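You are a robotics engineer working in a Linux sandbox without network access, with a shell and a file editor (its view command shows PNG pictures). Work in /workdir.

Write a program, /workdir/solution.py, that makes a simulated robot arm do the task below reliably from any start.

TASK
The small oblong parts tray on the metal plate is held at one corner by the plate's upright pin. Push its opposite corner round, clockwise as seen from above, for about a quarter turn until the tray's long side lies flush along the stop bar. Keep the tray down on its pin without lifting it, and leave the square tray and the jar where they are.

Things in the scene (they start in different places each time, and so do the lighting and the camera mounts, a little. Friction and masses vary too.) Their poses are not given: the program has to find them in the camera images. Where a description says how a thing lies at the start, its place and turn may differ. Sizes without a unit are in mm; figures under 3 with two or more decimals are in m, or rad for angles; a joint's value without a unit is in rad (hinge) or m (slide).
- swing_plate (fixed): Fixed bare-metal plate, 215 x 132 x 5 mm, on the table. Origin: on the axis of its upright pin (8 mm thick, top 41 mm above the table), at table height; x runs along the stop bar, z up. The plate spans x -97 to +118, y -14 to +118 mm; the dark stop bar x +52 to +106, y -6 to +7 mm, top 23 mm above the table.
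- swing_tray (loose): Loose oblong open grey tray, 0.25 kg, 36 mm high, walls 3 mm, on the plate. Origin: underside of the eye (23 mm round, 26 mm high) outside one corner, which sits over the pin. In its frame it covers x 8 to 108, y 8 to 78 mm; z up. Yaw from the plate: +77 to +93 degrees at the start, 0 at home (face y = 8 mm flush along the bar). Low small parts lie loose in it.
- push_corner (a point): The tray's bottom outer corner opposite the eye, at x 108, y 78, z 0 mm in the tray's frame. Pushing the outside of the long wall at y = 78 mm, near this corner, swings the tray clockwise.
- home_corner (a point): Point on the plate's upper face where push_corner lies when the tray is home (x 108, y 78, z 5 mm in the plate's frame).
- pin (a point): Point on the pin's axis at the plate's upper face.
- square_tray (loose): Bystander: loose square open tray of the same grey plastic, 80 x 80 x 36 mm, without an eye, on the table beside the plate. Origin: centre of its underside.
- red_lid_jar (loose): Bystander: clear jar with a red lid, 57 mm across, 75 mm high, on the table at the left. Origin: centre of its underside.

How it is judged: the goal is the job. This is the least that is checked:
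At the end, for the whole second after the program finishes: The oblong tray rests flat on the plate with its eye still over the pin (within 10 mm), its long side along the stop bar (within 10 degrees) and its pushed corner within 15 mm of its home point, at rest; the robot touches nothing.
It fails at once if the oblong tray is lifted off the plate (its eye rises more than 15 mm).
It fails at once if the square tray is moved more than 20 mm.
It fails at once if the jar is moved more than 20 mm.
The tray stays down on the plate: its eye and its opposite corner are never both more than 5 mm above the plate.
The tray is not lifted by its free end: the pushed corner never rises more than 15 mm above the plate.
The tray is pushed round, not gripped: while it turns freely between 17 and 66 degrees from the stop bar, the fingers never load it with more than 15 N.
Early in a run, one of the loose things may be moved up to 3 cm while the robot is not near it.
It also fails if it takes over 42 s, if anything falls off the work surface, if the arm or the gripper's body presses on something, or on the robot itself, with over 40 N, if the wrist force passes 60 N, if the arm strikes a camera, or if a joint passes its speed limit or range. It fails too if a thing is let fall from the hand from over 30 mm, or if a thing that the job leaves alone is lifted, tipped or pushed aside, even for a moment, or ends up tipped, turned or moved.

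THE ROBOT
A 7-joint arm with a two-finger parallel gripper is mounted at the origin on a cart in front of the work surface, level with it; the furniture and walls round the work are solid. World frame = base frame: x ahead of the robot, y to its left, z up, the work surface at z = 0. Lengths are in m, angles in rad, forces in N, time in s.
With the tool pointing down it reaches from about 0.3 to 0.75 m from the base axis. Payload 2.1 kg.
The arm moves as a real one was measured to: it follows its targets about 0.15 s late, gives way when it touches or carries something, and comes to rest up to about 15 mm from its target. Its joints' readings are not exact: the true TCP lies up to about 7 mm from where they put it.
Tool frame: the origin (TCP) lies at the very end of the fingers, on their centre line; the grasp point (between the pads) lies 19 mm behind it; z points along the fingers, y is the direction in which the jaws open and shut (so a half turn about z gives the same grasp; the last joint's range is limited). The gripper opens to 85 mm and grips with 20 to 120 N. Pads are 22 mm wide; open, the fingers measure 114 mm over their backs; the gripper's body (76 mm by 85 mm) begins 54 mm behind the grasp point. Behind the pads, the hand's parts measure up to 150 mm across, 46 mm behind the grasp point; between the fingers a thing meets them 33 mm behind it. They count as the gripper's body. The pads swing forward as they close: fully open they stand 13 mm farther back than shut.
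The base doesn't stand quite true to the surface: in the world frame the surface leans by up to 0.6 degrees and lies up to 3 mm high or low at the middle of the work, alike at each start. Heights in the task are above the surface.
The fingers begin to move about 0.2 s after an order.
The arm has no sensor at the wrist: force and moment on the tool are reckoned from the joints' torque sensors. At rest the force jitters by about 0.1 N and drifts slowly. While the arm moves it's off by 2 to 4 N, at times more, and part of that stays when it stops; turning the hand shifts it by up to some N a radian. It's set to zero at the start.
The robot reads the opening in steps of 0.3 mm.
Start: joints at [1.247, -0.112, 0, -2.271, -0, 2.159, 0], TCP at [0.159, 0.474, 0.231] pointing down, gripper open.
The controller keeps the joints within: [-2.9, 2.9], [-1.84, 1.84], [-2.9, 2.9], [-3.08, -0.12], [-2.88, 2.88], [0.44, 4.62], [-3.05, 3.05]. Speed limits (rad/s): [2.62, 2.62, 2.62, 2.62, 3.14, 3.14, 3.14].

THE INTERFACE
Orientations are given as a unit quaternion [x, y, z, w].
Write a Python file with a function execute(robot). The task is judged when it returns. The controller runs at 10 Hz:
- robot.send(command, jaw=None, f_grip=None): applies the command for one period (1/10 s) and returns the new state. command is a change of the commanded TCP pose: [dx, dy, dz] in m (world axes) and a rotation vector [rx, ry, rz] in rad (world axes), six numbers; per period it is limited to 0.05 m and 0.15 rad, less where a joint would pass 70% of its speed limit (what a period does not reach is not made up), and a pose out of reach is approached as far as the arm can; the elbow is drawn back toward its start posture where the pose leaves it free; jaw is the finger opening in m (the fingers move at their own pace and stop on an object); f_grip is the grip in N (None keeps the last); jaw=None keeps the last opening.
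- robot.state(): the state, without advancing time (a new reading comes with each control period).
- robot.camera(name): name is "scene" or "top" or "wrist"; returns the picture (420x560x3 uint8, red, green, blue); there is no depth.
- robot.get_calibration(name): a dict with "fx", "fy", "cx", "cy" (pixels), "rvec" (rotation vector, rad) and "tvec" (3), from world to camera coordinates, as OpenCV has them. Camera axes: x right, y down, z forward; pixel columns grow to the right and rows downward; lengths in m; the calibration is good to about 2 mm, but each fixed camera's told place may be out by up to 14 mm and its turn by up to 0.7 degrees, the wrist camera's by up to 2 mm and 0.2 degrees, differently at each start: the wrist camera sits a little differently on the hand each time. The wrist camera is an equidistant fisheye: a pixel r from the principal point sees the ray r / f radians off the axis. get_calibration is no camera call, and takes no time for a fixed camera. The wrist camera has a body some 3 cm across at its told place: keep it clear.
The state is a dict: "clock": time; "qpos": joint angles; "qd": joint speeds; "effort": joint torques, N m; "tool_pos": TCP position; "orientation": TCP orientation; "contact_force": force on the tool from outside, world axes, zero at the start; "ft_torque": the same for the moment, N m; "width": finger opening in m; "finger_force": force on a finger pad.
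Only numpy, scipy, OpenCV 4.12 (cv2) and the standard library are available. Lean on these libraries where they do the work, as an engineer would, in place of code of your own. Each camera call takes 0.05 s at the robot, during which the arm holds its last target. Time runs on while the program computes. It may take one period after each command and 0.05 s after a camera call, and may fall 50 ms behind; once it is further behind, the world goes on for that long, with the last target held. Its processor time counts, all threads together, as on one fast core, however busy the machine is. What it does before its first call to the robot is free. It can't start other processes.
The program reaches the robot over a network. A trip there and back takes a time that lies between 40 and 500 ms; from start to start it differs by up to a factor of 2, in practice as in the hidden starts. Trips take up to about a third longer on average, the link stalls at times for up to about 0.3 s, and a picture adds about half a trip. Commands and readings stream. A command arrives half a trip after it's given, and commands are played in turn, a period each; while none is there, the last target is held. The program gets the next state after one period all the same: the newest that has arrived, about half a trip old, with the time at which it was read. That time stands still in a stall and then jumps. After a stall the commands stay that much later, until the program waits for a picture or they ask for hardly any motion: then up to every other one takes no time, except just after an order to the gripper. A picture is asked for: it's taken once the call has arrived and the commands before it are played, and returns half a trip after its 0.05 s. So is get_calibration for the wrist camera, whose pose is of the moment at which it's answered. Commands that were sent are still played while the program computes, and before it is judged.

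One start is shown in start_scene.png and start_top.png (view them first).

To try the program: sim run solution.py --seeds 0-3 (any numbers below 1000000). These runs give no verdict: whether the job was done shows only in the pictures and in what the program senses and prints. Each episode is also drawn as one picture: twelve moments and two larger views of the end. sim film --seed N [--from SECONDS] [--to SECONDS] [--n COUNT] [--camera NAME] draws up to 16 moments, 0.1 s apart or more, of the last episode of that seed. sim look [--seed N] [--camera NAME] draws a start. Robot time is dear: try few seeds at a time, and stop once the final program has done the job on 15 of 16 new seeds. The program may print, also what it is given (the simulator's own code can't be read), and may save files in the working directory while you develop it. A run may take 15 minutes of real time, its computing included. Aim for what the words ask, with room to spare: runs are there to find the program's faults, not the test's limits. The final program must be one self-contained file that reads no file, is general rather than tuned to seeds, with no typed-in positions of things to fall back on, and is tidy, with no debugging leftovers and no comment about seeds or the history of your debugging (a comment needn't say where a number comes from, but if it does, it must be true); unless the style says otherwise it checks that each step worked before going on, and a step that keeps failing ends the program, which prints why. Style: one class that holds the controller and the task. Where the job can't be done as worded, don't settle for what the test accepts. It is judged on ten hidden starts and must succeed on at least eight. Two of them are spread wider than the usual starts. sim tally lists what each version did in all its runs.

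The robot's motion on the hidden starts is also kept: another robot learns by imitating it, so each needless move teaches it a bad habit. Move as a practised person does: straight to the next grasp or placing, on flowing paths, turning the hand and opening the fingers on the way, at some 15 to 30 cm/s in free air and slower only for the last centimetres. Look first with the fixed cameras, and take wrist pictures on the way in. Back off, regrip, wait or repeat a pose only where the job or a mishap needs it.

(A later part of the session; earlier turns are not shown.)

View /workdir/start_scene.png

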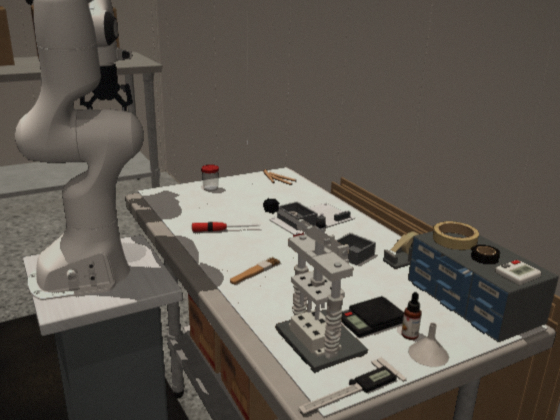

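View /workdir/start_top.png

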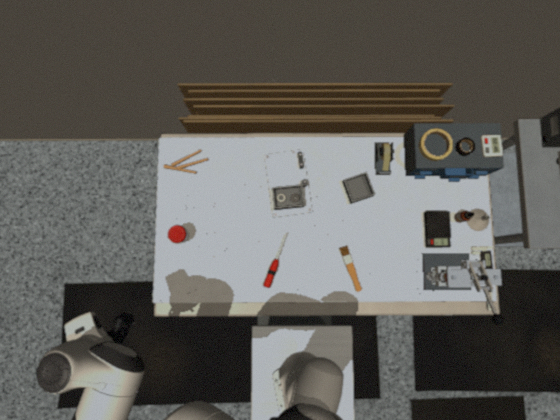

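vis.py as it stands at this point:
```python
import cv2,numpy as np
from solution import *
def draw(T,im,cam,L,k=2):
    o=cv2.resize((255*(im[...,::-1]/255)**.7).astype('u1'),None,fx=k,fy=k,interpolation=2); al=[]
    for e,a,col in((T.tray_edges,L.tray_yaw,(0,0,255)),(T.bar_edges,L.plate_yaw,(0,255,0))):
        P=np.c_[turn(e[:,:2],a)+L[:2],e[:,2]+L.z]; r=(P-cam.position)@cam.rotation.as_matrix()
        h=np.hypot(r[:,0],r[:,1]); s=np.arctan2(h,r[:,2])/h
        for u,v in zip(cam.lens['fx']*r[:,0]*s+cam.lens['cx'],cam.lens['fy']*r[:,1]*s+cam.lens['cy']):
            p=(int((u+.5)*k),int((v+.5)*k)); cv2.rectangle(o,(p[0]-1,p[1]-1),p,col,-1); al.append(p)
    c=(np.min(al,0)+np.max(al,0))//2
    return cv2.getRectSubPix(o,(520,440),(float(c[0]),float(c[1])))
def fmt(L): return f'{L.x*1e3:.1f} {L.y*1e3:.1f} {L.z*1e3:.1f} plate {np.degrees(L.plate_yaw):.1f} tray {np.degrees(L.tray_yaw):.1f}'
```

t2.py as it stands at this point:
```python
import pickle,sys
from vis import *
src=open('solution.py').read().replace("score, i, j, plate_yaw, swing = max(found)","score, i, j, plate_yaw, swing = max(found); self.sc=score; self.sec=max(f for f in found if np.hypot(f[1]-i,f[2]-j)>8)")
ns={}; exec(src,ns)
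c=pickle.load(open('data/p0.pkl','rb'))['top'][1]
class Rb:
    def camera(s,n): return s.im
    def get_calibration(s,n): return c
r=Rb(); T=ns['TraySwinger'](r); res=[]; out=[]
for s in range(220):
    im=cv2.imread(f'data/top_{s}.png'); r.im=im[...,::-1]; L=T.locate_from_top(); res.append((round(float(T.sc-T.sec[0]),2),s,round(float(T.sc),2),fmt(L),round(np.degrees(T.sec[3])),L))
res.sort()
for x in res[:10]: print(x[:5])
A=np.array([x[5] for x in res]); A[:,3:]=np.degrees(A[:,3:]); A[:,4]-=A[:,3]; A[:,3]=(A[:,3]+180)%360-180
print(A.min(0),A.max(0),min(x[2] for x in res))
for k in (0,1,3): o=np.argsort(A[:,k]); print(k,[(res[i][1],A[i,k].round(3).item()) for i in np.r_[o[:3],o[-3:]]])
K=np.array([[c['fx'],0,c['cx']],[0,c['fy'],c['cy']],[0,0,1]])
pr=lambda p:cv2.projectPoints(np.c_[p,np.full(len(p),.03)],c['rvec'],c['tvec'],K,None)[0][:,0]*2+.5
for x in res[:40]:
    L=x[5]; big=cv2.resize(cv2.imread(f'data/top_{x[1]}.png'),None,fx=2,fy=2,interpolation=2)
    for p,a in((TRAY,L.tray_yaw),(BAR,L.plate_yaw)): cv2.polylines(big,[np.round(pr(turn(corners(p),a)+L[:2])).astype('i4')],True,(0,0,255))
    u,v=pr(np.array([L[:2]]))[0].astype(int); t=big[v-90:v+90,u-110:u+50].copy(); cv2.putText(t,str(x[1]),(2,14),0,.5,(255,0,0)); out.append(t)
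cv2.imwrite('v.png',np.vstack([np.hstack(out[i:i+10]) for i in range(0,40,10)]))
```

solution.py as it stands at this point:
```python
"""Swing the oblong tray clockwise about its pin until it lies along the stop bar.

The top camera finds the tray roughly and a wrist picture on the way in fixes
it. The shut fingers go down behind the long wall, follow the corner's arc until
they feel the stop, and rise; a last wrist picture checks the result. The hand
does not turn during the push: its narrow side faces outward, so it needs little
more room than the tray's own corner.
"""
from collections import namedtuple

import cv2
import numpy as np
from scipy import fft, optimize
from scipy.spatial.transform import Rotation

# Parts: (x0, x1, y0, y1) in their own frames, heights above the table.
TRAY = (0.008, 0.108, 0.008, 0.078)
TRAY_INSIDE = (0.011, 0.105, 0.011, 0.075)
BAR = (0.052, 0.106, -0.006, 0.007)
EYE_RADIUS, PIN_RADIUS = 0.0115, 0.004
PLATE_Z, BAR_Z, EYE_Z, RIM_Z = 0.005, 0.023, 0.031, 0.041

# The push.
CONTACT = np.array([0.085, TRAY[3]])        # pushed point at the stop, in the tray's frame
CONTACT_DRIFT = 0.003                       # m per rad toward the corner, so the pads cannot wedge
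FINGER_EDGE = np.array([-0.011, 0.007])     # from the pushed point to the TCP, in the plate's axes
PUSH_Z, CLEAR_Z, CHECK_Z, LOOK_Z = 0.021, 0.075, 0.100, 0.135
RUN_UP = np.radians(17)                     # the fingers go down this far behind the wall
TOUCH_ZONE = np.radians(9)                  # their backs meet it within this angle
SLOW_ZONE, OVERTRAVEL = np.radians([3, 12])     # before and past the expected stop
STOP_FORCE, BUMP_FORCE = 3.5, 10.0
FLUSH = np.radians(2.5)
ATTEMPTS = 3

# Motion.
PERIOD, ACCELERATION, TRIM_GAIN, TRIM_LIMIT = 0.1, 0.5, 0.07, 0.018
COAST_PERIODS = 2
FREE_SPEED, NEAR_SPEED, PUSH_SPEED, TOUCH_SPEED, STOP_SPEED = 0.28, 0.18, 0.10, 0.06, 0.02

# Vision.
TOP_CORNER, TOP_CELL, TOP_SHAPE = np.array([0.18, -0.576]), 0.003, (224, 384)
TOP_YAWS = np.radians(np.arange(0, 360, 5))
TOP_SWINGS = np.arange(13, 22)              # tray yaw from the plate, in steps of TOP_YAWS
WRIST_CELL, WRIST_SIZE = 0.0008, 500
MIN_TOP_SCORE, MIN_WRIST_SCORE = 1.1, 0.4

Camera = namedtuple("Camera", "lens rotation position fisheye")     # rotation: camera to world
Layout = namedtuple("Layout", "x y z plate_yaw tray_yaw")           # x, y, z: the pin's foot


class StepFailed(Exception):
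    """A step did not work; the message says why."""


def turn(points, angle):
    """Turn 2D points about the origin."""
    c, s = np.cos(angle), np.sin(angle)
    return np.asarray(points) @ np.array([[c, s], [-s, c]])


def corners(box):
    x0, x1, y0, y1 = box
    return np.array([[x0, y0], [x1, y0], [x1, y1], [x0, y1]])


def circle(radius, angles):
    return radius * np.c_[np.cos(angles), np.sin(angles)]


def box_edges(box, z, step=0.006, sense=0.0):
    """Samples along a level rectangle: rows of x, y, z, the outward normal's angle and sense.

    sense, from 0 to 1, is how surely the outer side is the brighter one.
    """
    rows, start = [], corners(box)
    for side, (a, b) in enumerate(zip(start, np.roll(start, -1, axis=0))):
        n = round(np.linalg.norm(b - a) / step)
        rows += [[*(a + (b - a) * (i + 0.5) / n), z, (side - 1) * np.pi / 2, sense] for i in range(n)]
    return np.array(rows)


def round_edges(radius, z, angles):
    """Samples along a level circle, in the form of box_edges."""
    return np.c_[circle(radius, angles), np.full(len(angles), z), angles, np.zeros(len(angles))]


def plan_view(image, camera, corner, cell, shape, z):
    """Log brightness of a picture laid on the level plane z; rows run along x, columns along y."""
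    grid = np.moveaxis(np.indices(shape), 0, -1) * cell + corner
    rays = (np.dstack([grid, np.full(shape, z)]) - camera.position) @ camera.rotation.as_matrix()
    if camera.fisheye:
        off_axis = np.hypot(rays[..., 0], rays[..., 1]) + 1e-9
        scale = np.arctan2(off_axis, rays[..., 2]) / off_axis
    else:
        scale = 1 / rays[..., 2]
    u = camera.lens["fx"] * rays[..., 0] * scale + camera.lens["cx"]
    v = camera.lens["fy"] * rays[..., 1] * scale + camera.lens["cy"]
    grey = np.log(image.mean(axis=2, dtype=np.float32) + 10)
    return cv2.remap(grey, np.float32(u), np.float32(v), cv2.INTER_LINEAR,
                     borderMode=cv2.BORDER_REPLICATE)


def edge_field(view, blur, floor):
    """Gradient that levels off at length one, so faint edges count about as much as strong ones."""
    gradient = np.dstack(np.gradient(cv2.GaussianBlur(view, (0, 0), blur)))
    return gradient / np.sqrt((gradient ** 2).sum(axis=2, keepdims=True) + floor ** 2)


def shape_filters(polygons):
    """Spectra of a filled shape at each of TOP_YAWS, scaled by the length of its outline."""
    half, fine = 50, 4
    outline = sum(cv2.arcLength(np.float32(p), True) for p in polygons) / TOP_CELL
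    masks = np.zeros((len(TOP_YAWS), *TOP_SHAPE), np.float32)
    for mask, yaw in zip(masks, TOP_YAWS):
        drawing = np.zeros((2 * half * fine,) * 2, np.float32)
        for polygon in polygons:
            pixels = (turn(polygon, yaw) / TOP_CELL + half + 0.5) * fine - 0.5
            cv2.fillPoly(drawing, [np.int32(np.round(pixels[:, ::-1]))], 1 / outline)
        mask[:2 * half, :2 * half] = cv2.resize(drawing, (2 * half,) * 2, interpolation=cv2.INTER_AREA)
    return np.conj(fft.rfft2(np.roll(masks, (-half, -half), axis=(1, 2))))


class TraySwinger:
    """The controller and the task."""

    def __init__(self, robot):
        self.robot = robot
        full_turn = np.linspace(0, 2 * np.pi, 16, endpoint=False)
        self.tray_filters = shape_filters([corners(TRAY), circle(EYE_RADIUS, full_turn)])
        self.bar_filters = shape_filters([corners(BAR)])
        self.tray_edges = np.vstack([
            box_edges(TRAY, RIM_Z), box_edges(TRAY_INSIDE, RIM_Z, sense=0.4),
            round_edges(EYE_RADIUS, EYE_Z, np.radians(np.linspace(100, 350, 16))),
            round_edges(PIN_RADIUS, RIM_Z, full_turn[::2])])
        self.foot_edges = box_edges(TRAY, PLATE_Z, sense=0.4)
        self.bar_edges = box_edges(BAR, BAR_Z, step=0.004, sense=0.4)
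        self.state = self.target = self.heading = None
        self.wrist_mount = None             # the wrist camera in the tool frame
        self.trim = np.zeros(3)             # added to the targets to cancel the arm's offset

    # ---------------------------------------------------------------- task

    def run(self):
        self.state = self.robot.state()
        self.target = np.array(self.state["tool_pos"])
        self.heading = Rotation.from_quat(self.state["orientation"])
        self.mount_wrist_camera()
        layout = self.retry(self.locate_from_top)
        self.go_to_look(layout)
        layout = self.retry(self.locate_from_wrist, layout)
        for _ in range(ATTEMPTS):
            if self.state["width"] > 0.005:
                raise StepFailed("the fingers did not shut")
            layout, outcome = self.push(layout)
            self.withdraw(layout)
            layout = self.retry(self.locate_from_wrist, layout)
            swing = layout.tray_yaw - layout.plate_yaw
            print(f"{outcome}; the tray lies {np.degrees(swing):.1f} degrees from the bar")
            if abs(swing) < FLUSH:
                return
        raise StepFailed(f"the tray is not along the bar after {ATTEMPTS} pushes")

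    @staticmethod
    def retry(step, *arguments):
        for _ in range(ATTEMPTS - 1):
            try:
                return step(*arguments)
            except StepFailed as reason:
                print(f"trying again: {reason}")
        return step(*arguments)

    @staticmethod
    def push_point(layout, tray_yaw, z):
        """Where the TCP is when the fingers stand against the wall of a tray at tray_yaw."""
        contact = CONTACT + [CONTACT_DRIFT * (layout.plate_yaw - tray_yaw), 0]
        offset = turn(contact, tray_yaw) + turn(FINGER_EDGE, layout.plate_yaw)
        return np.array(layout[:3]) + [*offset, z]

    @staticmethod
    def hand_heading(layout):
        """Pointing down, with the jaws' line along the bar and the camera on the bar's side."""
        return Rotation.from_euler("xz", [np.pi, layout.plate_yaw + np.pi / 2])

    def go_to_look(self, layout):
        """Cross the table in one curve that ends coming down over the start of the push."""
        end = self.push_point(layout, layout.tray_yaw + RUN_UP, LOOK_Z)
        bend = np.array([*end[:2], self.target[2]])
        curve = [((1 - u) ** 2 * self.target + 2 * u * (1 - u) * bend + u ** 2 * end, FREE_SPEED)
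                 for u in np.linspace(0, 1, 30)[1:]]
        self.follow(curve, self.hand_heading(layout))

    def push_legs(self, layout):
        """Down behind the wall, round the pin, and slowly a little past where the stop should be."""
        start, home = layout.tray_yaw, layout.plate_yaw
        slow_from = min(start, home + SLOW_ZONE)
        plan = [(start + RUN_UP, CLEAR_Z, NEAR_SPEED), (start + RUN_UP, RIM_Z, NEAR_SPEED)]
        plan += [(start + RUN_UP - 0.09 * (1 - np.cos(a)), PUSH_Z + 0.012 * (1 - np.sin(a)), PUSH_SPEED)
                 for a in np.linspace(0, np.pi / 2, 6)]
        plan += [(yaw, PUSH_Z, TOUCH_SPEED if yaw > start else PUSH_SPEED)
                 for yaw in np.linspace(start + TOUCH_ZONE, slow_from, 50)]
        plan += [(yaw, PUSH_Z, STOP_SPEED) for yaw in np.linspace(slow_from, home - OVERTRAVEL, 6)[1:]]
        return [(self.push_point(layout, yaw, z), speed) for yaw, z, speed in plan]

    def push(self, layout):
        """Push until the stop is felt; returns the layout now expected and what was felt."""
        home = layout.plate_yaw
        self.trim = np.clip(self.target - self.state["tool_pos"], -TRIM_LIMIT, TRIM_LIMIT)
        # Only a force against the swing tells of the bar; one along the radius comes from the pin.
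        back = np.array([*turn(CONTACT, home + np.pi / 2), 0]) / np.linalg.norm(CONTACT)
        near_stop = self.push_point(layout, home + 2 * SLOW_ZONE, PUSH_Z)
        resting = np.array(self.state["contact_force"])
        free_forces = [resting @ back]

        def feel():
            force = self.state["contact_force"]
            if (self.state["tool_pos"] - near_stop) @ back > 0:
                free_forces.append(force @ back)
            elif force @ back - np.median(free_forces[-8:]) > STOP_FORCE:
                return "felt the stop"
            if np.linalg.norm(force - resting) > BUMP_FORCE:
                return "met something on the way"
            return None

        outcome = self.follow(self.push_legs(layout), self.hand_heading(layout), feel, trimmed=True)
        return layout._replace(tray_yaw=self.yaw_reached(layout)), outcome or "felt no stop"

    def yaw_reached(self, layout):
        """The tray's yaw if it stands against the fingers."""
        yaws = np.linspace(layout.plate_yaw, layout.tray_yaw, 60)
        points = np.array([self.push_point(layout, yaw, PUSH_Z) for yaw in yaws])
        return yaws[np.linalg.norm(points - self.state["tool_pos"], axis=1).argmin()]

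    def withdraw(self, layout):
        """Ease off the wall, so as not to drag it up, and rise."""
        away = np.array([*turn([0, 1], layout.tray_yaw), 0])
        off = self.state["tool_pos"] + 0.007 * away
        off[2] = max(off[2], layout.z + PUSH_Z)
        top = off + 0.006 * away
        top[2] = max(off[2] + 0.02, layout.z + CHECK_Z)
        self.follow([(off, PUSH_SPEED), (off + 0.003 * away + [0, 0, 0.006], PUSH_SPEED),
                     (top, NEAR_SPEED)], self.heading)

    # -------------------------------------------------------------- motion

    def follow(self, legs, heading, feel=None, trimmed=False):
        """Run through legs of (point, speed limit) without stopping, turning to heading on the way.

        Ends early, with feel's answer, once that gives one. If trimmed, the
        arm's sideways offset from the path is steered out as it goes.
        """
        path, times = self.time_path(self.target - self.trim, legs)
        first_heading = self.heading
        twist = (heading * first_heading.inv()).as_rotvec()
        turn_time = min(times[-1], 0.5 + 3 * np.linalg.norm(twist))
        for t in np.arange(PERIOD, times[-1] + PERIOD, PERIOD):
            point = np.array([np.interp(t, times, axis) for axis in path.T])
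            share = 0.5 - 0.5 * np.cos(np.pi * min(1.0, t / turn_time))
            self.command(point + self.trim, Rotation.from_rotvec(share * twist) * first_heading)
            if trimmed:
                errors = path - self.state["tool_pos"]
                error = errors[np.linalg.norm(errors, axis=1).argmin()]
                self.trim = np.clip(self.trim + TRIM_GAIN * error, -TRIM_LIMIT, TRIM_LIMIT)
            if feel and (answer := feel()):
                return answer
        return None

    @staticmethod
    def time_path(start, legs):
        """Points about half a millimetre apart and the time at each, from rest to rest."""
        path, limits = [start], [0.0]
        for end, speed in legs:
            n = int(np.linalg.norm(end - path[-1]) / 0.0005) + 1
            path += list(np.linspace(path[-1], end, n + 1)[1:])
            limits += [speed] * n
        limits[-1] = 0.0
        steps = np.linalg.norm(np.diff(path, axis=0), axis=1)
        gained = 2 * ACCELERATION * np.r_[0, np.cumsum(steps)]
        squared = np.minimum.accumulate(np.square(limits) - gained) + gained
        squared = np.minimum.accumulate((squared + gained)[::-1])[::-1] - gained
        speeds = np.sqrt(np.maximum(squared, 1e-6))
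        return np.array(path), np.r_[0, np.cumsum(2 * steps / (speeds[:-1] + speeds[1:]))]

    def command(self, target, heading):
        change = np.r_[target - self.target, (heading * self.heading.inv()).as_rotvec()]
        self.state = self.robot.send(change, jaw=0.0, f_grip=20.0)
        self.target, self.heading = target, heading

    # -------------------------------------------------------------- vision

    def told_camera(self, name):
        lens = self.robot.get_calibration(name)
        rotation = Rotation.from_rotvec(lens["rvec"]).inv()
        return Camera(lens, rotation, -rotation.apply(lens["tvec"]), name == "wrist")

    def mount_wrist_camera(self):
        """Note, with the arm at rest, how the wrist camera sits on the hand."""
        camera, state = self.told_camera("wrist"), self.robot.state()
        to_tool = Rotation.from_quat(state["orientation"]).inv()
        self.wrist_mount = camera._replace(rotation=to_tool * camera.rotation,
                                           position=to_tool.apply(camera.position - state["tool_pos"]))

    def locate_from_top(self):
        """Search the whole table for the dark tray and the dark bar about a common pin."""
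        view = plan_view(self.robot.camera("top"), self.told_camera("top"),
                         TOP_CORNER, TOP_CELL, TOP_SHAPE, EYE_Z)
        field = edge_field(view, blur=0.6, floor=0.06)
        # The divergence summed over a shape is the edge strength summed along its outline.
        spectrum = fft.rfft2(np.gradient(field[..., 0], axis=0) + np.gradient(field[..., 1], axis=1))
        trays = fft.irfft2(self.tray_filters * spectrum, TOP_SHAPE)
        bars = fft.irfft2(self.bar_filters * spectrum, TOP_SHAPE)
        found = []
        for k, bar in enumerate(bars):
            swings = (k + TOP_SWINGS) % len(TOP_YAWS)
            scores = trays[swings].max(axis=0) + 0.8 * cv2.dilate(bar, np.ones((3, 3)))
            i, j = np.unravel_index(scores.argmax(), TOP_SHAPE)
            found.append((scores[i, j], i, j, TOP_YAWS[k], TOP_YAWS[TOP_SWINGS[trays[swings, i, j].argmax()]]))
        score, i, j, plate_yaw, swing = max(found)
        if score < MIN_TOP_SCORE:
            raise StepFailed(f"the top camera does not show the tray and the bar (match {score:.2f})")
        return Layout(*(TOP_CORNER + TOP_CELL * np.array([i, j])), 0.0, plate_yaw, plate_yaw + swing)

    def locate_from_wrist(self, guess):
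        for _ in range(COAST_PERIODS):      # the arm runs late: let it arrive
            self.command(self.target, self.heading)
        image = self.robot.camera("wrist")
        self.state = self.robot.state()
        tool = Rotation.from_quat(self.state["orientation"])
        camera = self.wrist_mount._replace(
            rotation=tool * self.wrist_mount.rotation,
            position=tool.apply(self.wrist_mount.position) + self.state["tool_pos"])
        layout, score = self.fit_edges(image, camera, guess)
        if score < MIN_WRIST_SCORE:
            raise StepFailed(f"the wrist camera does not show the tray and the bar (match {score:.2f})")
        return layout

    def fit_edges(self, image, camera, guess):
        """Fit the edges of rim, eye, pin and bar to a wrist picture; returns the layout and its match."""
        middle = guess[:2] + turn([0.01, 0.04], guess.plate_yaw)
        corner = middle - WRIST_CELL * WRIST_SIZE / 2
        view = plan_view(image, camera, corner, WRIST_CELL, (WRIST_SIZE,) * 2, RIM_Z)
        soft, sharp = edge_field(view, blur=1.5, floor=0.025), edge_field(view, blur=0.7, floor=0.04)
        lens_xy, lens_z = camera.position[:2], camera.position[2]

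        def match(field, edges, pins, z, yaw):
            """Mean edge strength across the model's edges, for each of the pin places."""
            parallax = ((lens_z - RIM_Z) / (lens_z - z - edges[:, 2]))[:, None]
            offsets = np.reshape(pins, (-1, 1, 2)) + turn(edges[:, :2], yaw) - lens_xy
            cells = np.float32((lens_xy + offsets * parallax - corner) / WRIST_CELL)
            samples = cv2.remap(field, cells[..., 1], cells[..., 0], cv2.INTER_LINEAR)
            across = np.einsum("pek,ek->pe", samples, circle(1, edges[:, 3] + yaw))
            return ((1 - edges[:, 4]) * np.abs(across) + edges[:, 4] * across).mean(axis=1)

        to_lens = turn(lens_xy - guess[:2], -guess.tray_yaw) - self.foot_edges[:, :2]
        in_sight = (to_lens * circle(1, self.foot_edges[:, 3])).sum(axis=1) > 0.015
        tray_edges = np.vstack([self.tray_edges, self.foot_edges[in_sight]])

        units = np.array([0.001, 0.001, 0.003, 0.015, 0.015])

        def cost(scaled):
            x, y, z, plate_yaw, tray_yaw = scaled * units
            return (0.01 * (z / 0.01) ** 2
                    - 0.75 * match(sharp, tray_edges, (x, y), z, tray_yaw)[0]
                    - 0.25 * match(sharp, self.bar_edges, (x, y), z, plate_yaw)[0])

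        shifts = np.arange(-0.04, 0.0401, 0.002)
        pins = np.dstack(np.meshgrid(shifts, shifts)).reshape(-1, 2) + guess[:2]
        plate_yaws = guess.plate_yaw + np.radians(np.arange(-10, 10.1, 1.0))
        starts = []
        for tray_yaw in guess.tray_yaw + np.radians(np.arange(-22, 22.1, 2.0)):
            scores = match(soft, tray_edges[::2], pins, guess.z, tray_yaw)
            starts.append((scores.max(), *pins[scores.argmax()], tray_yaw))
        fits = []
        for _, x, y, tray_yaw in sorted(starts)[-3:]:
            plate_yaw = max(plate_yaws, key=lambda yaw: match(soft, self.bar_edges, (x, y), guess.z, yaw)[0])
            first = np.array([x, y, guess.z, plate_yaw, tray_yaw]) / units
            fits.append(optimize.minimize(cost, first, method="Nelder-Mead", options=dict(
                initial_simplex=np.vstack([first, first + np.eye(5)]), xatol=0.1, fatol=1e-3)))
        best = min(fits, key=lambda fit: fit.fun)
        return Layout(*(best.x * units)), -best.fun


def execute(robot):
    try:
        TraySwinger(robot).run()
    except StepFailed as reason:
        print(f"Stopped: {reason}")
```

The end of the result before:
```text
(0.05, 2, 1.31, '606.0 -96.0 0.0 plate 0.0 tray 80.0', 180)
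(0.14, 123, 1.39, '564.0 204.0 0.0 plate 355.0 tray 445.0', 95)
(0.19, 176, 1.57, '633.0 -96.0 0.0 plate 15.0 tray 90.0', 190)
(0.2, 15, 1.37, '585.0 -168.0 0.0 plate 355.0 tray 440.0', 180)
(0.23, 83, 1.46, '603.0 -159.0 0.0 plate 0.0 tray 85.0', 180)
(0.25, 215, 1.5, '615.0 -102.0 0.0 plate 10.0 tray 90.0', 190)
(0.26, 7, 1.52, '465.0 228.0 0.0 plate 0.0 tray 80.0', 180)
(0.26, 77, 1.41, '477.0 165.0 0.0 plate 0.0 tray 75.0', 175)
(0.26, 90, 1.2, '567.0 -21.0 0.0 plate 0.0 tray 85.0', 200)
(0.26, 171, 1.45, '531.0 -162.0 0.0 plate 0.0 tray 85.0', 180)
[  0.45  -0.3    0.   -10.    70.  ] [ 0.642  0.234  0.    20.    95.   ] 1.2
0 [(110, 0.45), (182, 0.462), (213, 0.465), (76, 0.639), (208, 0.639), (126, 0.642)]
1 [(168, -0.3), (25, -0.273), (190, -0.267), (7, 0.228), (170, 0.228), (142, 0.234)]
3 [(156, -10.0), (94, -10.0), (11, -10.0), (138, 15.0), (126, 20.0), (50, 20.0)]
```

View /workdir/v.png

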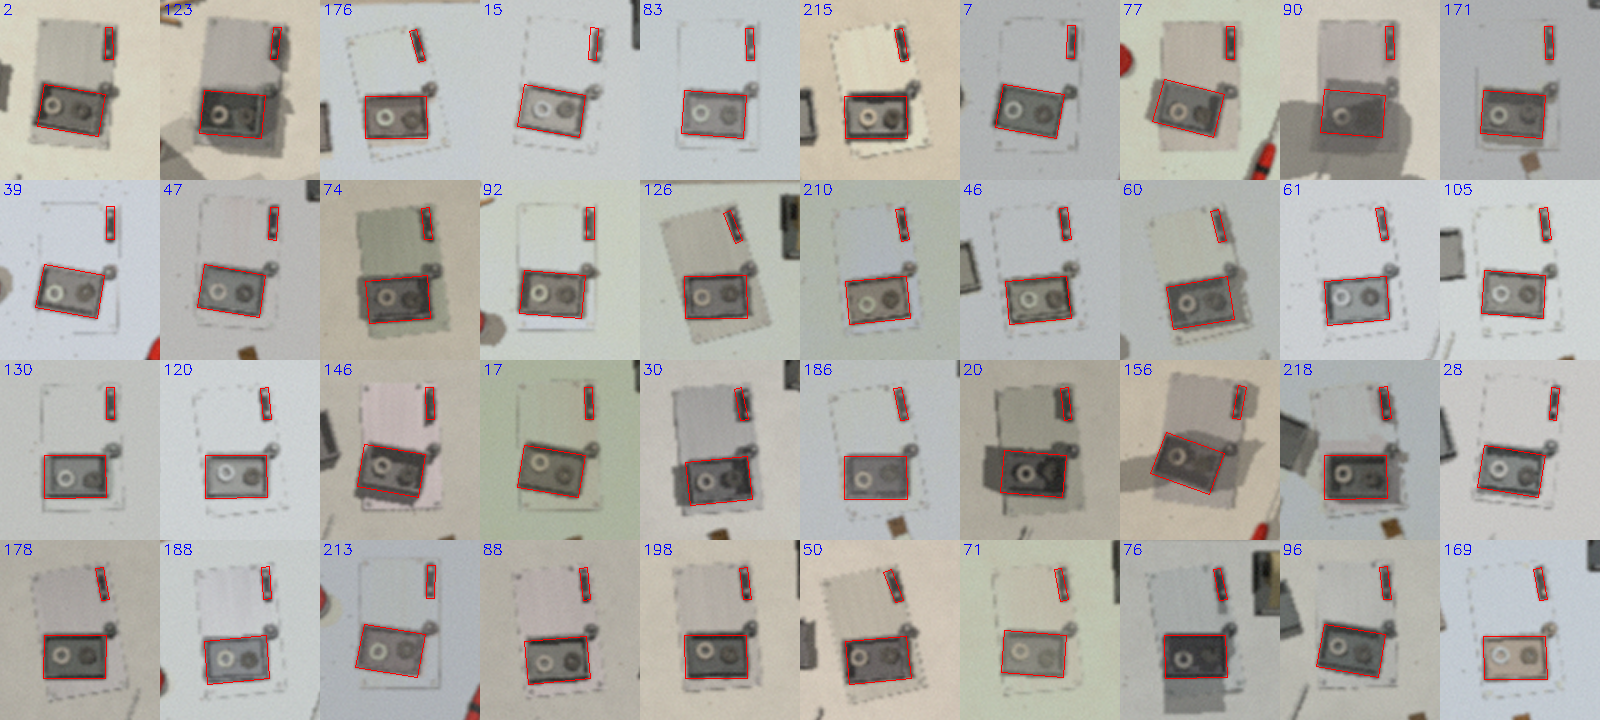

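```bash
cd /workdir; python3 - <<'E'
s=open('solution.py').read()
def rep(a,b):
    global s
    assert a in s,a
    s=s.replace(a,b)
rep('''TOP_YAWS = np.radians(np.arange(0, 360, 5))
TOP_SWINGS = np.arange(13, 22)              # tray yaw from the plate, in steps of TOP_YAWS
''','''PLATE_YAWS = np.radians(np.arange(-45, 46, 5))      # those at which the last joint stays in range
TRAY_YAWS = np.radians(np.arange(15, 156, 5))
START_SWING, SWING_SPREAD = np.radians([85, 26])    # the tray's yaw from the plate, with room for a nudge
''')
rep("MIN_WRIST_SCORE = 1.1, 0.4","MIN_WRIST_SCORE = 0.95, 0.5")
rep("def shape_filters(polygons):","def shape_filters(polygons, yaws):")
rep("at each of TOP_YAWS,","at each of the yaws,")
rep("len(TOP_YAWS), *TOP","len(yaws), *TOP")
rep("zip(masks, TOP_YAWS)","zip(masks, yaws)")
rep("circle(EYE_RADIUS, full_turn)])","circle(EYE_RADIUS, full_turn)], TRAY_YAWS)")
rep("shape_filters([corners(BAR)])","shape_filters([corners(BAR)], PLATE_YAWS)")
a=s.index("        for k, bar in enumerate(bars):"); b=s.index("        if score < MIN_TOP_SCORE")
s=s[:a]+'''        for plate_yaw, bar in zip(PLATE_YAWS, bars):
            possible = np.abs(TRAY_YAWS - plate_yaw - START_SWING) < SWING_SPREAD
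            scores = trays[possible].max(axis=0) + 0.8 * cv2.dilate(bar, np.ones((3, 3)))
            i, j = np.unravel_index(scores.argmax(), TOP_SHAPE)
            tray_yaw = TRAY_YAWS[possible][trays[possible, i, j].argmax()]
            found.append((scores[i, j], i, j, plate_yaw, tray_yaw))
        score, i, j, plate_yaw, tray_yaw = max(found)
'''+s[b:]
rep("plate_yaw, plate_yaw + swing)","plate_yaw, tray_yaw)")
open('solution.py','w').write(s)
t=open('t2.py').read().replace("plate_yaw, swing = max","plate_yaw, tray_yaw = max").replace("self.sec=max(f for f in found if np.hypot(f[1]-i,f[2]-j)>8)","self.sec=max([f for f in found if np.hypot(f[1]-i,f[2]-j)>8]+[(0,0,0,0)])")
open('t2.py','w').write(t)
E
python3 t2.py; cat solution.py hook.py > dev.py; for s in 90 168 126 142 156 25; do sim run dev.py --seeds $s | grep -v '^1 run'; done; python3 an.py 6
```

View /workdir/v.png

```text
(0.21, 2, 1.31, '606.0 -96.0 0.0 plate 0.0 tray 80.0', 10)
(0.27, 47, 1.5, '552.0 -180.0 0.0 plate -5.0 tray 80.0', 20)
(0.3, 123, 1.39, '564.0 204.0 0.0 plate -5.0 tray 85.0', 20)
(0.31, 7, 1.52, '465.0 228.0 0.0 plate 0.0 tray 80.0', 15)
(0.31, 17, 1.5, '570.0 -159.0 0.0 plate 0.0 tray 80.0', 20)
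(0.31, 156, 1.4, '483.0 144.0 0.0 plate -10.0 tray 70.0', -25)
(0.32, 20, 1.37, '588.0 12.0 0.0 plate 5.0 tray 85.0', -15)
(0.33, 83, 1.46, '603.0 -159.0 0.0 plate 0.0 tray 85.0', 15)
(0.34, 146, 1.44, '561.0 -96.0 0.0 plate 0.0 tray 80.0', 20)
(0.35, 90, 1.2, '567.0 -21.0 0.0 plate 0.0 tray 85.0', 20)
[  0.45  -0.3    0.   -10.    70.  ] [ 0.642  0.234  0.    20.    95.   ] 1.2
0 [(110, 0.45), (182, 0.462), (213, 0.465), (76, 0.639), (208, 0.639), (126, 0.642)]
1 [(168, -0.3), (25, -0.273), (190, -0.267), (219, 0.228), (170, 0.228), (142, 0.234)]
3 [(156, -10.0), (94, -10.0), (183, -10.0), (214, 15.0), (50, 20.0), (126, 20.0)]
seed 90: ran (10.56 s, 0.43 s of it while the program computed)
  peaks (forces smoothed over 0.04 s; joint_speed as a share of its limit): {'wrist_N': 6.31, 'joint_speed': 0.25}
  printed:
    felt the stop; the tray lies -0.0 degrees from the bar
    data/r_1799219975276.pkl
seed 90 drawn, picture: /workdir/pics/film_8_90.png
seed 168: ran (10.47 s, 0.33 s of it while the program computed)
  peaks (forces smoothed over 0.04 s; joint_speed as a share of its limit): {'wrist_N': 5.0, 'joint_speed': 0.45}
  printed:
    felt the stop; the tray lies -0.6 degrees from the bar
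    data/r_1799219992441.pkl
seed 168 drawn, picture: /workdir/pics/film_9_168.png
seed 126: ran (10.91 s, 0.36 s of it while the program computed)
  peaks (forces smoothed over 0.04 s; joint_speed as a share of its limit): {'wrist_N': 9.73, 'joint_speed': 0.3}
  printed:
    felt the stop; the tray lies -0.2 degrees from the bar
    data/r_1799220007837.pkl
seed 126 drawn, picture: /workdir/pics/film_10_126.png
seed 142: ran (9.74 s, 0.38 s of it while the program computed)
  peaks (forces smoothed over 0.04 s; joint_speed as a share of its limit): {'wrist_N': 6.44, 'joint_speed': 0.37}
  printed:
    felt the stop; the tray lies 0.0 degrees from the bar
    data/r_1799220020841.pkl
seed 142 drawn, picture: /workdir/pics/film_11_142.png
seed 156: ran (9.74 s, 0.38 s of it while the program computed)
  peaks (forces smoothed over 0.04 s; joint_speed as a share of its limit): {'wrist_N': 6.14, 'joint_speed': 0.22}
  printed:
    felt the stop; the tray lies -0.1 degrees from the bar
    data/r_1799220034124.pkl
seed 156 drawn, picture: /workdir/pics/film_12_156.png
seed 25: ran (11.07 s, 0.35 s of it while the program computed)
  peaks (forces smoothed over 0.04 s; joint_speed as a share of its limit): {'wrist_N': 8.77, 'joint_speed': 0.37}
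  printed:
    felt the stop; the tray lies 0.1 degrees from the bar
    data/r_1799220048482.pkl
seed 25 drawn, picture: /workdir/pics/film_13_25.png
data/r_1799219975276.pkl
   555.7 -53.4 2.2 plate 1.2 tray 86.9 0.87 | guess 552.0 -63.0 0.0 plate 0.0 tray 85.0 qd 0.175 t 3.4167
   554.2 -54.7 0.8 plate -0.0 tray -0.0 0.84 | guess 555.7 -53.4 2.2 plate 1.2 tray 1.2 qd 0.012 t 9.0333
   end [80.5 85.3 19.2] Fmax 5.9 z min 18.7 z med 22.0 outer y 121.3
data/r_1799219992441.pkl
   467.1 -331.1 -3.4 plate 10.2 tray 88.3 0.83 | guess 462.0 -324.0 0.0 plate 15.0 tray 90.0 qd 0.259 t 4.1167
   464.7 -332.5 -4.8 plate 10.7 tray 10.1 0.8 | guess 467.1 -331.1 -3.4 plate 10.2 tray 11.5 qd 0.071 t 8.95
   end [71.9 86.8 21.3] Fmax 4.6 z min 18.0 z med 21.3 outer y 118.4
data/r_1799220007837.pkl
   626.7 -193.1 1.5 plate 13.8 tray 93.5 0.88 | guess 621.0 -189.0 0.0 plate 15.0 tray 95.0 qd 0.223 t 3.775
   624.8 -194.1 -0.1 plate 13.3 tray 13.1 0.83 | guess 626.7 -193.1 1.5 plate 13.8 tray 13.8 qd 0.014 t 9.4
   end [78.  87.2 19.9] Fmax 7.9 z min 19.7 z med 23.1 outer y 120.3
data/r_1799220020841.pkl
   485.9 202.9 4.1 plate 13.8 tray 95.1 0.86 | guess 474.0 210.0 0.0 plate 15.0 tray 95.0 qd 0.114 t 2.4667
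   485.3 199.3 3.2 plate 12.8 tray 12.8 0.87 | guess 485.9 202.9 4.1 plate 13.8 tray 13.8 qd 0.007 t 8.25
   end [82.3 82.8 20.1] Fmax 4.5 z min 19.2 z med 21.7 outer y 121.3
data/r_1799220034124.pkl
   490.1 138.2 2.7 plate -7.1 tray 73.0 0.86 | guess 486.0 114.0 0.0 plate -10.0 tray 70.0 qd 0.12 t 2.55
   489.1 134.7 3.3 plate -7.4 tray -7.5 0.84 | guess 490.1 138.2 2.7 plate -7.1 tray -7.1 qd 0.01 t 8.1833
   end [80.9 84.  20.2] Fmax 5.5 z min 19.6 z med 21.4 outer y 121.3
data/r_1799220048482.pkl
   471.2 -313.4 -1.0 plate 0.1 tray 83.1 0.9 | guess 456.0 -306.0 0.0 plate 0.0 tray 85.0 qd 0.274 t 3.9167
   470.1 -313.2 -3.5 plate -0.9 tray -0.8 0.84 | guess 471.2 -313.4 -1.0 plate 0.1 tray 0.1 qd 0.047 t 9.5417
   end [75.4 86.2 19.4] Fmax 8.3 z min 19.2 z med 21.8 outer y 118.1
```

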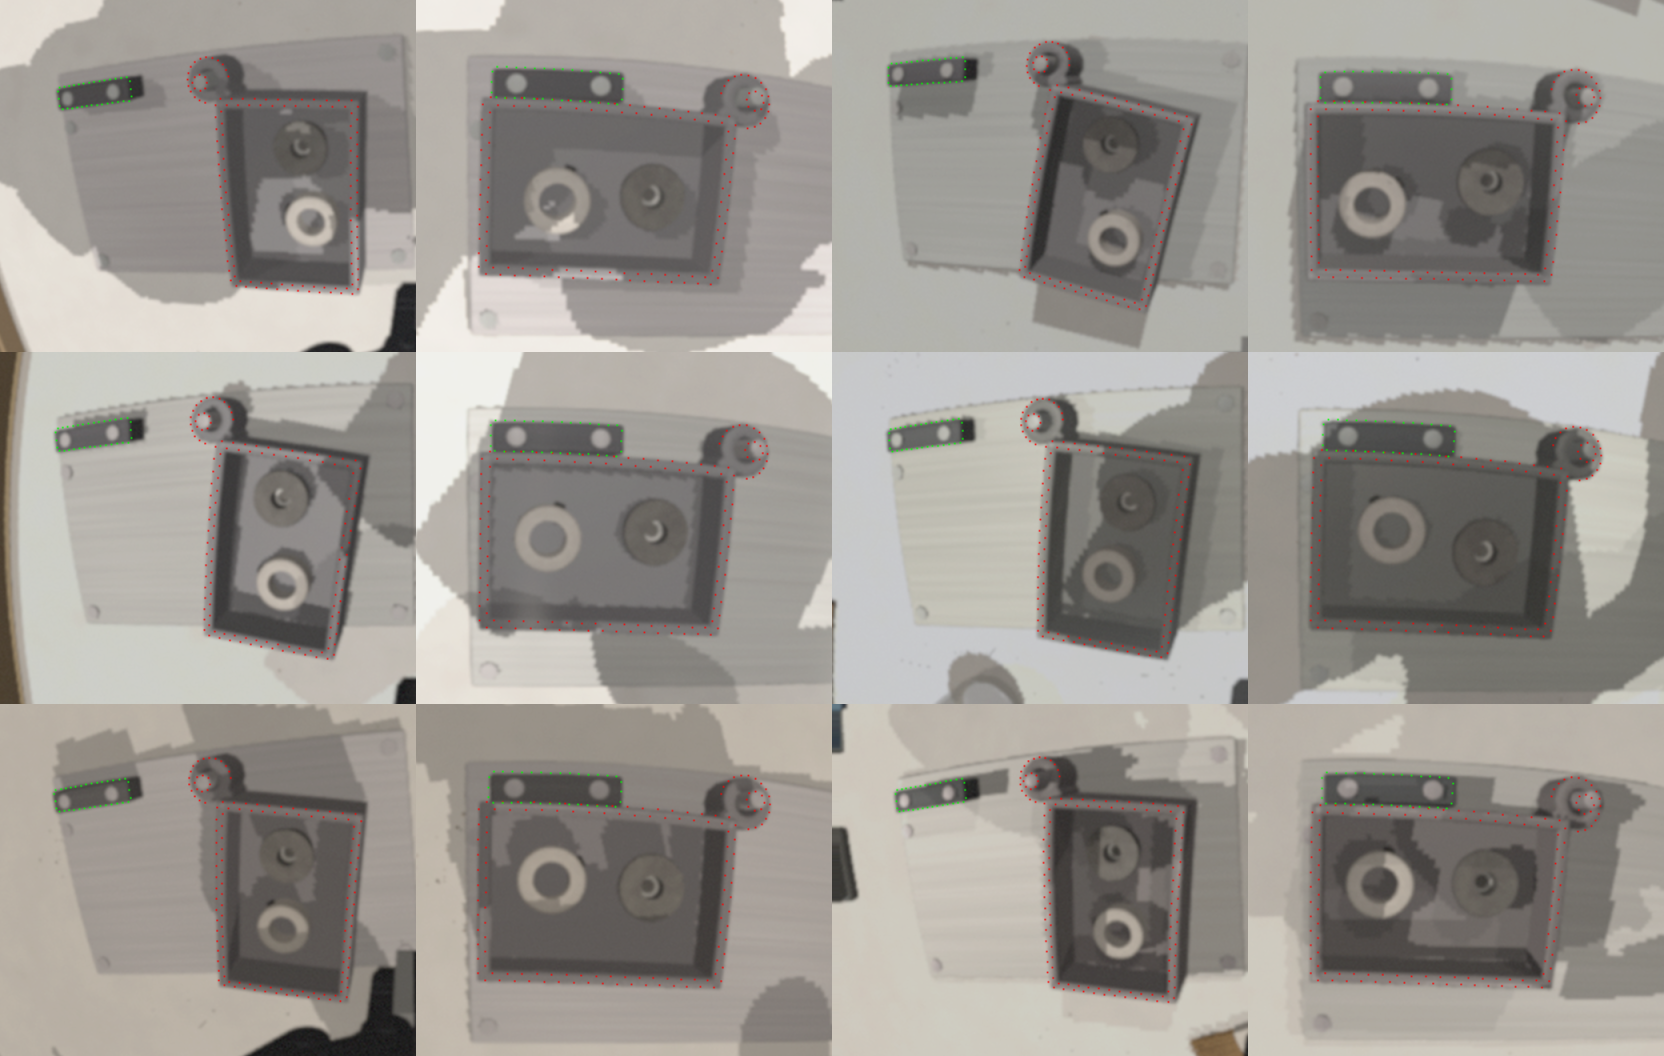

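```bash
cd /workdir; python3 an.py 5 v | sed -n 1,52p; python3 - <<'E'
import pickle,glob
from vis import *
np.set_printoptions(precision=2,suppress=True,linewidth=200)
log,fits=pickle.load(open('data/r_1799219992441.pkl','rb'))
for ph,t,tr,s in log[20::3]: print(ph,round(s['clock'],2),s['qpos'],s['qd'])
for f in sorted(glob.glob('data/r_*'))[-6:]:
    log,fits=pickle.load(open(f,'rb')); L=Layout(*fits[0][3]); F0=fits[0][5]['contact_force']
    m=[(np.linalg.norm(s['contact_force']-F0),s['finger_force']) for ph,t,tr,s in log if ph=='push' and turn(s['tool_pos'][:2]-L[:2],-L.plate_yaw)[0]<.055]
    print(np.max(m,0))
E
```

```text
data/r_1799219992441.pkl
   467.1 -331.1 -3.4 plate 10.2 tray 88.3 0.83 | guess 462.0 -324.0 0.0 plate 15.0 tray 90.0 qd 0.259 t 4.1167
   464.7 -332.5 -4.8 plate 10.7 tray 10.1 0.8 | guess 467.1 -331.1 -3.4 plate 10.2 tray 11.5 qd 0.071 t 8.95
   end [71.9 86.8 21.3] Fmax 4.6 z min 18.0 z med 21.3 outer y 118.4
push 4.37 [-106.1   88.4  135.1] [-107.6   87.4  138.1] [ 5.  -3.5  0.7] [-1.8  2.8 -1.2] 0.0 [0.3 1.4 4.3]
push 4.47 [-104.9   87.3  127.7] [-107.7   87.4  138.2] [ 5.1 -3.4  0.7] [-2.   2.4 -1.4] 0.0 [0.4 1.4 4.2]
push 4.58 [-102.8   85.5  115.4] [-106.2   88.   138.5] [ 5.1 -3.3  0.7] [-2.4  2.3 -0.9] 0.0 [0.7 1.  4. ]
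push 4.67 [-99.9  83.1  98.7] [-103.9   88.4  136.4] [ 5.1 -3.3  0.6] [-2.7  1.7  0.2] 0.0 [1.2 0.6 3.6]
push 4.78 [-96.9  80.6  81.1] [-100.9   90.   128.6] [ 4.9 -3.3  0.6] [-1.1  1.8  0. ] 0.0 [ 1.9 -0.1  3. ]
push 4.87 [-95.9  79.7  63.3] [-97.4  92.1 116.7] [ 4.7 -3.5  0.6] [0.5 0.8 1. ] 0.0 [ 2.6 -0.6  2.1]
push 4.98 [-95.9  79.7  47.7] [-93.2  91.8  98.6] [ 4.4 -4.   0.6] [-0.2  0.3  1.7] 0.0 [ 2.9 -1.   1.1]
push 5.08 [-95.9  79.7  36.7] [-92.4  90.   79.6] [ 4.  -4.7  0.6] [0.4 2.2 0.4] 0.0 [ 2.4 -0.7  0.4]
push 5.18 [-94.9  80.9  27. ] [-94.8  87.6  59.6] [ 3.8 -5.4  0.6] [-0.1  2.1 -1.1] 0.0 [ 1.6  0.1 -0. ]
push 5.27 [-90.1  86.1  21.3] [-97.4  85.   44.9] [ 3.9 -6.   0.6] [-0.7  1.6 -1. ] 0.0 [ 1.   1.  -0.2]
push 5.38 [-85.7  90.5  21. ] [-99.   82.6  30.6] [ 4.  -6.3  0.6] [-2.3  1.2 -0.8] 0.0 [ 0.5  1.7 -0.3]
push 5.47 [-81.2  94.4  21. ] [-97.1  83.2  23. ] [ 4.3 -6.5  0.6] [-1.9  2.  -1.4] 0.0 [ 0.5  1.9 -0.3]
push 5.58 [-76.5  98.2  21. ] [-91.1  86.9  19.6] [ 4.5 -6.5  0.7] [-2.1  2.8 -0.6] 0.0 [0.5 1.9 0.4]
push 5.67 [-71.6 101.6  21. ] [-85.2  90.1  19.1] [ 4.6 -6.5  0.8] [-1.8  1.9  0.3] 0.0 [0.7 1.6 1. ]
push 5.78 [-64.6 105.9  21. ] [-78.8  93.7  18.7] [ 4.6 -6.5  1. ] [-1.8  1.6  0.8] 0.0 [0.9 1.4 1. ]
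push 5.86 [-55.7 110.5  21. ] [-74.2  96.5  18.3] [ 4.5 -6.4  1.1] [-4.3  1.3  1.4] 0.9 [0.9 1.3 1. ]
push 5.97 [-46.4 114.2  21. ] [-67.7 100.6  18. ] [ 4.3 -6.3  1.3] [-2.1  1.   0.4] 0.3 [0.9 1.3 1. ]
push 6.06 [-36.8 117.1  21. ] [-61.1 104.2  18.2] [ 4.2 -6.1  1.5] [-1.4  0.9 -0. ] 0.2 [0.9 1.2 0.9]
push 6.17 [-27.1 119.1  21. ] [-49.5 110.1  19.3] [ 4.1 -5.9  1.7] [-1.5  2.1 -0.8] 0.2 [0.8 1.  1. ]
push 6.28 [-17.1 120.3  21. ] [-38.3 114.6  21. ] [ 4.  -5.8  1.9] [-1.   1.4 -0.2] 0.2 [0.7 0.6 1. ]
push 6.36 [ -7.1 120.6  21. ] [-30.8 116.7  22.6] [ 3.9 -5.6  1.9] [-0.5  1.1  0.4] 0.2 [0.7 0.3 1. ]
push 6.47 [  2.8 120.   21. ] [-20.2 118.3  24.8] [ 3.9 -5.5  1.7] [-1.6  0.7  0.3] 0.2 [ 0.5 -0.2  1. ]
push 6.58 [ 12.7 118.5  21. ] [ -9.4 118.4  25.9] [ 3.8 -5.4  1.5] [-1.1  2.3  0. ] 0.2 [ 0.3 -0.6  1. ]
push 6.67 [ 22.5 116.2  21. ] [  0.8 117.6  25.9] [ 3.8 -5.3  1.1] [-1.4  2.1 -0.5] 0.2 [ 0.  -0.9  1. ]
push 6.78 [ 31.9 113.   21. ] [ 10.9 116.2  25.6] [ 3.8 -5.1  0.8] [-1.6  1.7 -0.1] 0.3 [-0.1 -1.   1. ]
push 6.88 [ 41.1 109.1  21. ] [ 20.7 114.2  25.4] [ 3.8 -4.9  0.5] [-1.9  1.5  0.5] 0.3 [-0.1 -1.   1. ]
push 6.98 [ 49.9 104.3  21. ] [ 30.9 111.1  25.1] [ 3.8 -4.7  0.2] [-2.1  1.7  1.6] 0.3 [-0.1 -1.   0.9]
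push 7.08 [58.2 98.8 21. ] [ 40.  107.5  24.7] [ 3.8 -4.6 -0.1] [-2.6  1.2  0.3] 0.3 [-0.1 -1.   0.9]
push 7.17 [65.7 92.9 21. ] [ 47.4 103.8  24.4] [ 3.9 -4.5 -0.4] [-1.9  1.2  0.3] 0.3 [-0.1 -1.   0.9]
push 7.28 [69.7 89.3 21. ] [57.2 97.8 24. ] [ 3.9 -4.3 -0.6] [-1.6  1.2  0.3] 0.3 [-0.1 -1.   0.9]
push 7.38 [71.2 87.8 21. ] [64.2 92.5 23.6] [ 4.  -4.3 -0.8] [-1.4  1.4  0.8] 0.3 [-0.1 -1.   0.9]
push 7.47 [72.6 86.4 21. ] [69.9 87.6 22.7] [ 4.  -4.2 -1. ] [-1.7  1.6  0.9] 0.3 [-0.1 -0.9  0.9]
push 7.58 [74. 85. 21.] [71.9 86.8 21.3] [ 4.1 -4.1 -1.1] [-3.6  3.5  3.1] 1.3 [ 0.2 -0.6  0.8]
push 7.67 [75.3 83.5 21. ] [72.7 86.8 20.7] [ 4.1 -4.1 -1.2] [-4.2  4.2  2.3] 1.5 [ 0.3 -0.4  0.8]
wd 7.78 [74.7 86.  21. ] [73.2 86.8 20.7] [ 4.  -4.1 -1.1] [-4.6  4.6  2.1] 1.9 [ 0.5 -0.3  0.8]
wd 7.88 [72.6 93.4 21. ] [73.9 86.8 20.7] [ 4.  -4.1 -1.1] [-4.5  4.6  2.5] 2.0 [ 0.6 -0.2  0.8]
wd 7.97 [72.5 96.9 30. ] [74.2 87.1 20.5] [ 4.  -4.1 -1.1] [-2.9  1.6  1.5] 0.8 [ 0.6 -0.2  0.8]
wd 8.07 [72.4 97.5 44. ] [74.5 88.2 20.1] [ 4.  -4.1 -1.1] [-1.9  0.7  0.2] 0.0 [ 0.5 -0.   0.8]
wd 8.18 [72.4 98.2 61.7] [76.1 90.2 20.6] [ 4.  -4.1 -1.1] [-1.9  0.6 -0.9] 0.0 [0.4 0.  0.9]
wd 8.28 [72.4 98.9 78.6] [79.8 90.2 27.2] [ 4.  -4.1 -1.1] [-0.3  0.8 -1. ] 0.0 [-0.  -0.3  0.9]
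wd 8.38 [72.4 99.4 90.7] [82.6 89.5 42.1] [ 4.  -4.1 -1.1] [-1.3  1.2 -0.8] 0.0 [-0.2 -0.7  0.9]
wd 8.47 [72.4 99.7 97.8] [83.9 89.7 62.5] [ 4.  -4.1 -1.1] [-0.3  0.4 -0. ] 0.0 [-0.1 -0.9  0.9]
wd 8.57 [ 72.4  99.8 100. ] [83.7 90.3 81.9] [ 4.  -4.1 -1.1] [-0.5  1.1  0.7] 0.0 [ 0.1 -0.9  0.9]
wd 8.67 [ 72.4  99.8 100. ] [82.8 91.1 94. ] [ 4.  -4.1 -1.1] [-0.2  1.   0.4] 0.0 [ 0.2 -0.9  0.9]
wd 8.78 [ 72.4  99.8 100. ] [81.8 92.  99.3] [ 4.  -4.1 -1.1] [-0.2 -0.1  0.3] 0.0 [ 0.3 -0.8  0.8]
data/r_1799220007837.pkl
   626.7 -193.1 1.5 plate 13.8 tray 93.5 0.88 | guess 621.0 -189.0 0.0 plate 15.0 tray 95.0 qd 0.223 t 3.775
   624.8 -194.1 -0.1 plate 13.3 tray 13.1 0.83 | guess 626.7 -193.1 1.5 plate 13.8 tray 13.8 qd 0.014 t 9.4
go 2.46 [ 0.7  -0.97 -0.54 -2.88 -0.46  1.93 -1.2 ] [-0.49 -0.18 -0.52  0.   -0.47 -0.06 -0.84]
go 2.76 [ 0.57 -0.99 -0.69 -2.86 -0.59  1.93 -1.43] [-0.38  0.05 -0.49  0.2  -0.34 -0.   -0.72]
go 3.06 [ 0.47 -0.91 -0.83 -2.77 -0.65  1.97 -1.65] [-0.28  0.49 -0.43  0.32 -0.05  0.37 -0.73]
go 3.36 [ 0.42 -0.72 -0.97 -2.66 -0.64  2.11 -1.86] [ 0.    0.77 -0.53  0.39  0.16  0.53 -0.71]
go 3.66 [ 0.44 -0.48 -1.11 -2.58 -0.53  2.27 -2.07] [ 0.18  0.75 -0.35  0.16  0.5   0.49 -0.55]
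go 3.96 [ 0.46 -0.31 -1.14 -2.56 -0.4   2.37 -2.18] [-0.01  0.33  0.04  0.04  0.28  0.13 -0.2 ]
push 4.58 [ 0.4  -0.25 -1.07 -2.55 -0.32  2.38 -2.23] [-0.13  0.12  0.13  0.    0.31  0.1  -0.18]
push 4.87 [ 0.39 -0.14 -1.05 -2.57 -0.12  2.48 -2.35] [-0.04  0.75  0.14 -0.07  1.24  0.52 -0.74]
push 5.18 [ 0.28  0.14 -0.88 -2.57  0.27  2.62 -2.59] [-0.55  0.78  0.73  0.08  0.8   0.34 -0.5 ]
push 5.47 [ 0.14  0.28 -0.71 -2.54  0.39  2.68 -2.65] [-0.31  0.16  0.44  0.07  0.08  0.1   0.  ]
push 5.78 [ 0.09  0.28 -0.63 -2.52  0.39  2.69 -2.64] [-0.12  0.    0.23  0.04 -0.    0.01  0.13]
push 6.06 [ 0.06  0.28 -0.56 -2.51  0.36  2.7  -2.58] [-0.09 -0.    0.26  0.08 -0.13 -0.    0.29]
push 6.36 [ 0.04  0.28 -0.48 -2.47  0.33  2.7  -2.5 ] [-0.11  0.    0.23  0.13 -0.1  -0.    0.23]
push 6.67 [-0.    0.31 -0.41 -2.41  0.3   2.69 -2.43] [-0.13  0.16  0.21  0.26 -0.07 -0.04  0.16]
push 6.98 [-0.05  0.36 -0.35 -2.32  0.28  2.66 -2.39] [-0.16  0.19  0.17  0.33 -0.06 -0.13  0.1 ]
push 7.28 [-0.09  0.42 -0.31 -2.22  0.26  2.62 -2.37] [-0.17  0.2   0.14  0.36 -0.07 -0.14  0.06]
push 7.58 [-0.14  0.47 -0.27 -2.14  0.24  2.59 -2.35] [-0.12  0.05  0.12  0.09 -0.08 -0.08  0.06]
wd 7.88 [-0.17  0.47 -0.24 -2.13  0.22  2.57 -2.34] [-0.1   0.01  0.1   0.04 -0.07 -0.04  0.05]
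wd 8.18 [-0.19  0.47 -0.22 -2.12  0.19  2.57 -2.31] [ 0.   -0.05  0.05 -0.   -0.13 -0.    0.15]
wd 8.47 [-0.19  0.38 -0.21 -2.12  0.14  2.51 -2.27] [-0.02 -0.44 -0.    0.   -0.17 -0.41  0.12]
wd 8.78 [-0.2   0.31 -0.2  -2.12  0.11  2.43 -2.25] [-0.07 -0.03  0.07 -0.01 -0.05 -0.04  0.04]
[4.08 0.25]
[4.   0.92]
[3.48 0.38]
[2.9  0.32]
[3.68 0.32]
[2.29 0.27]
```

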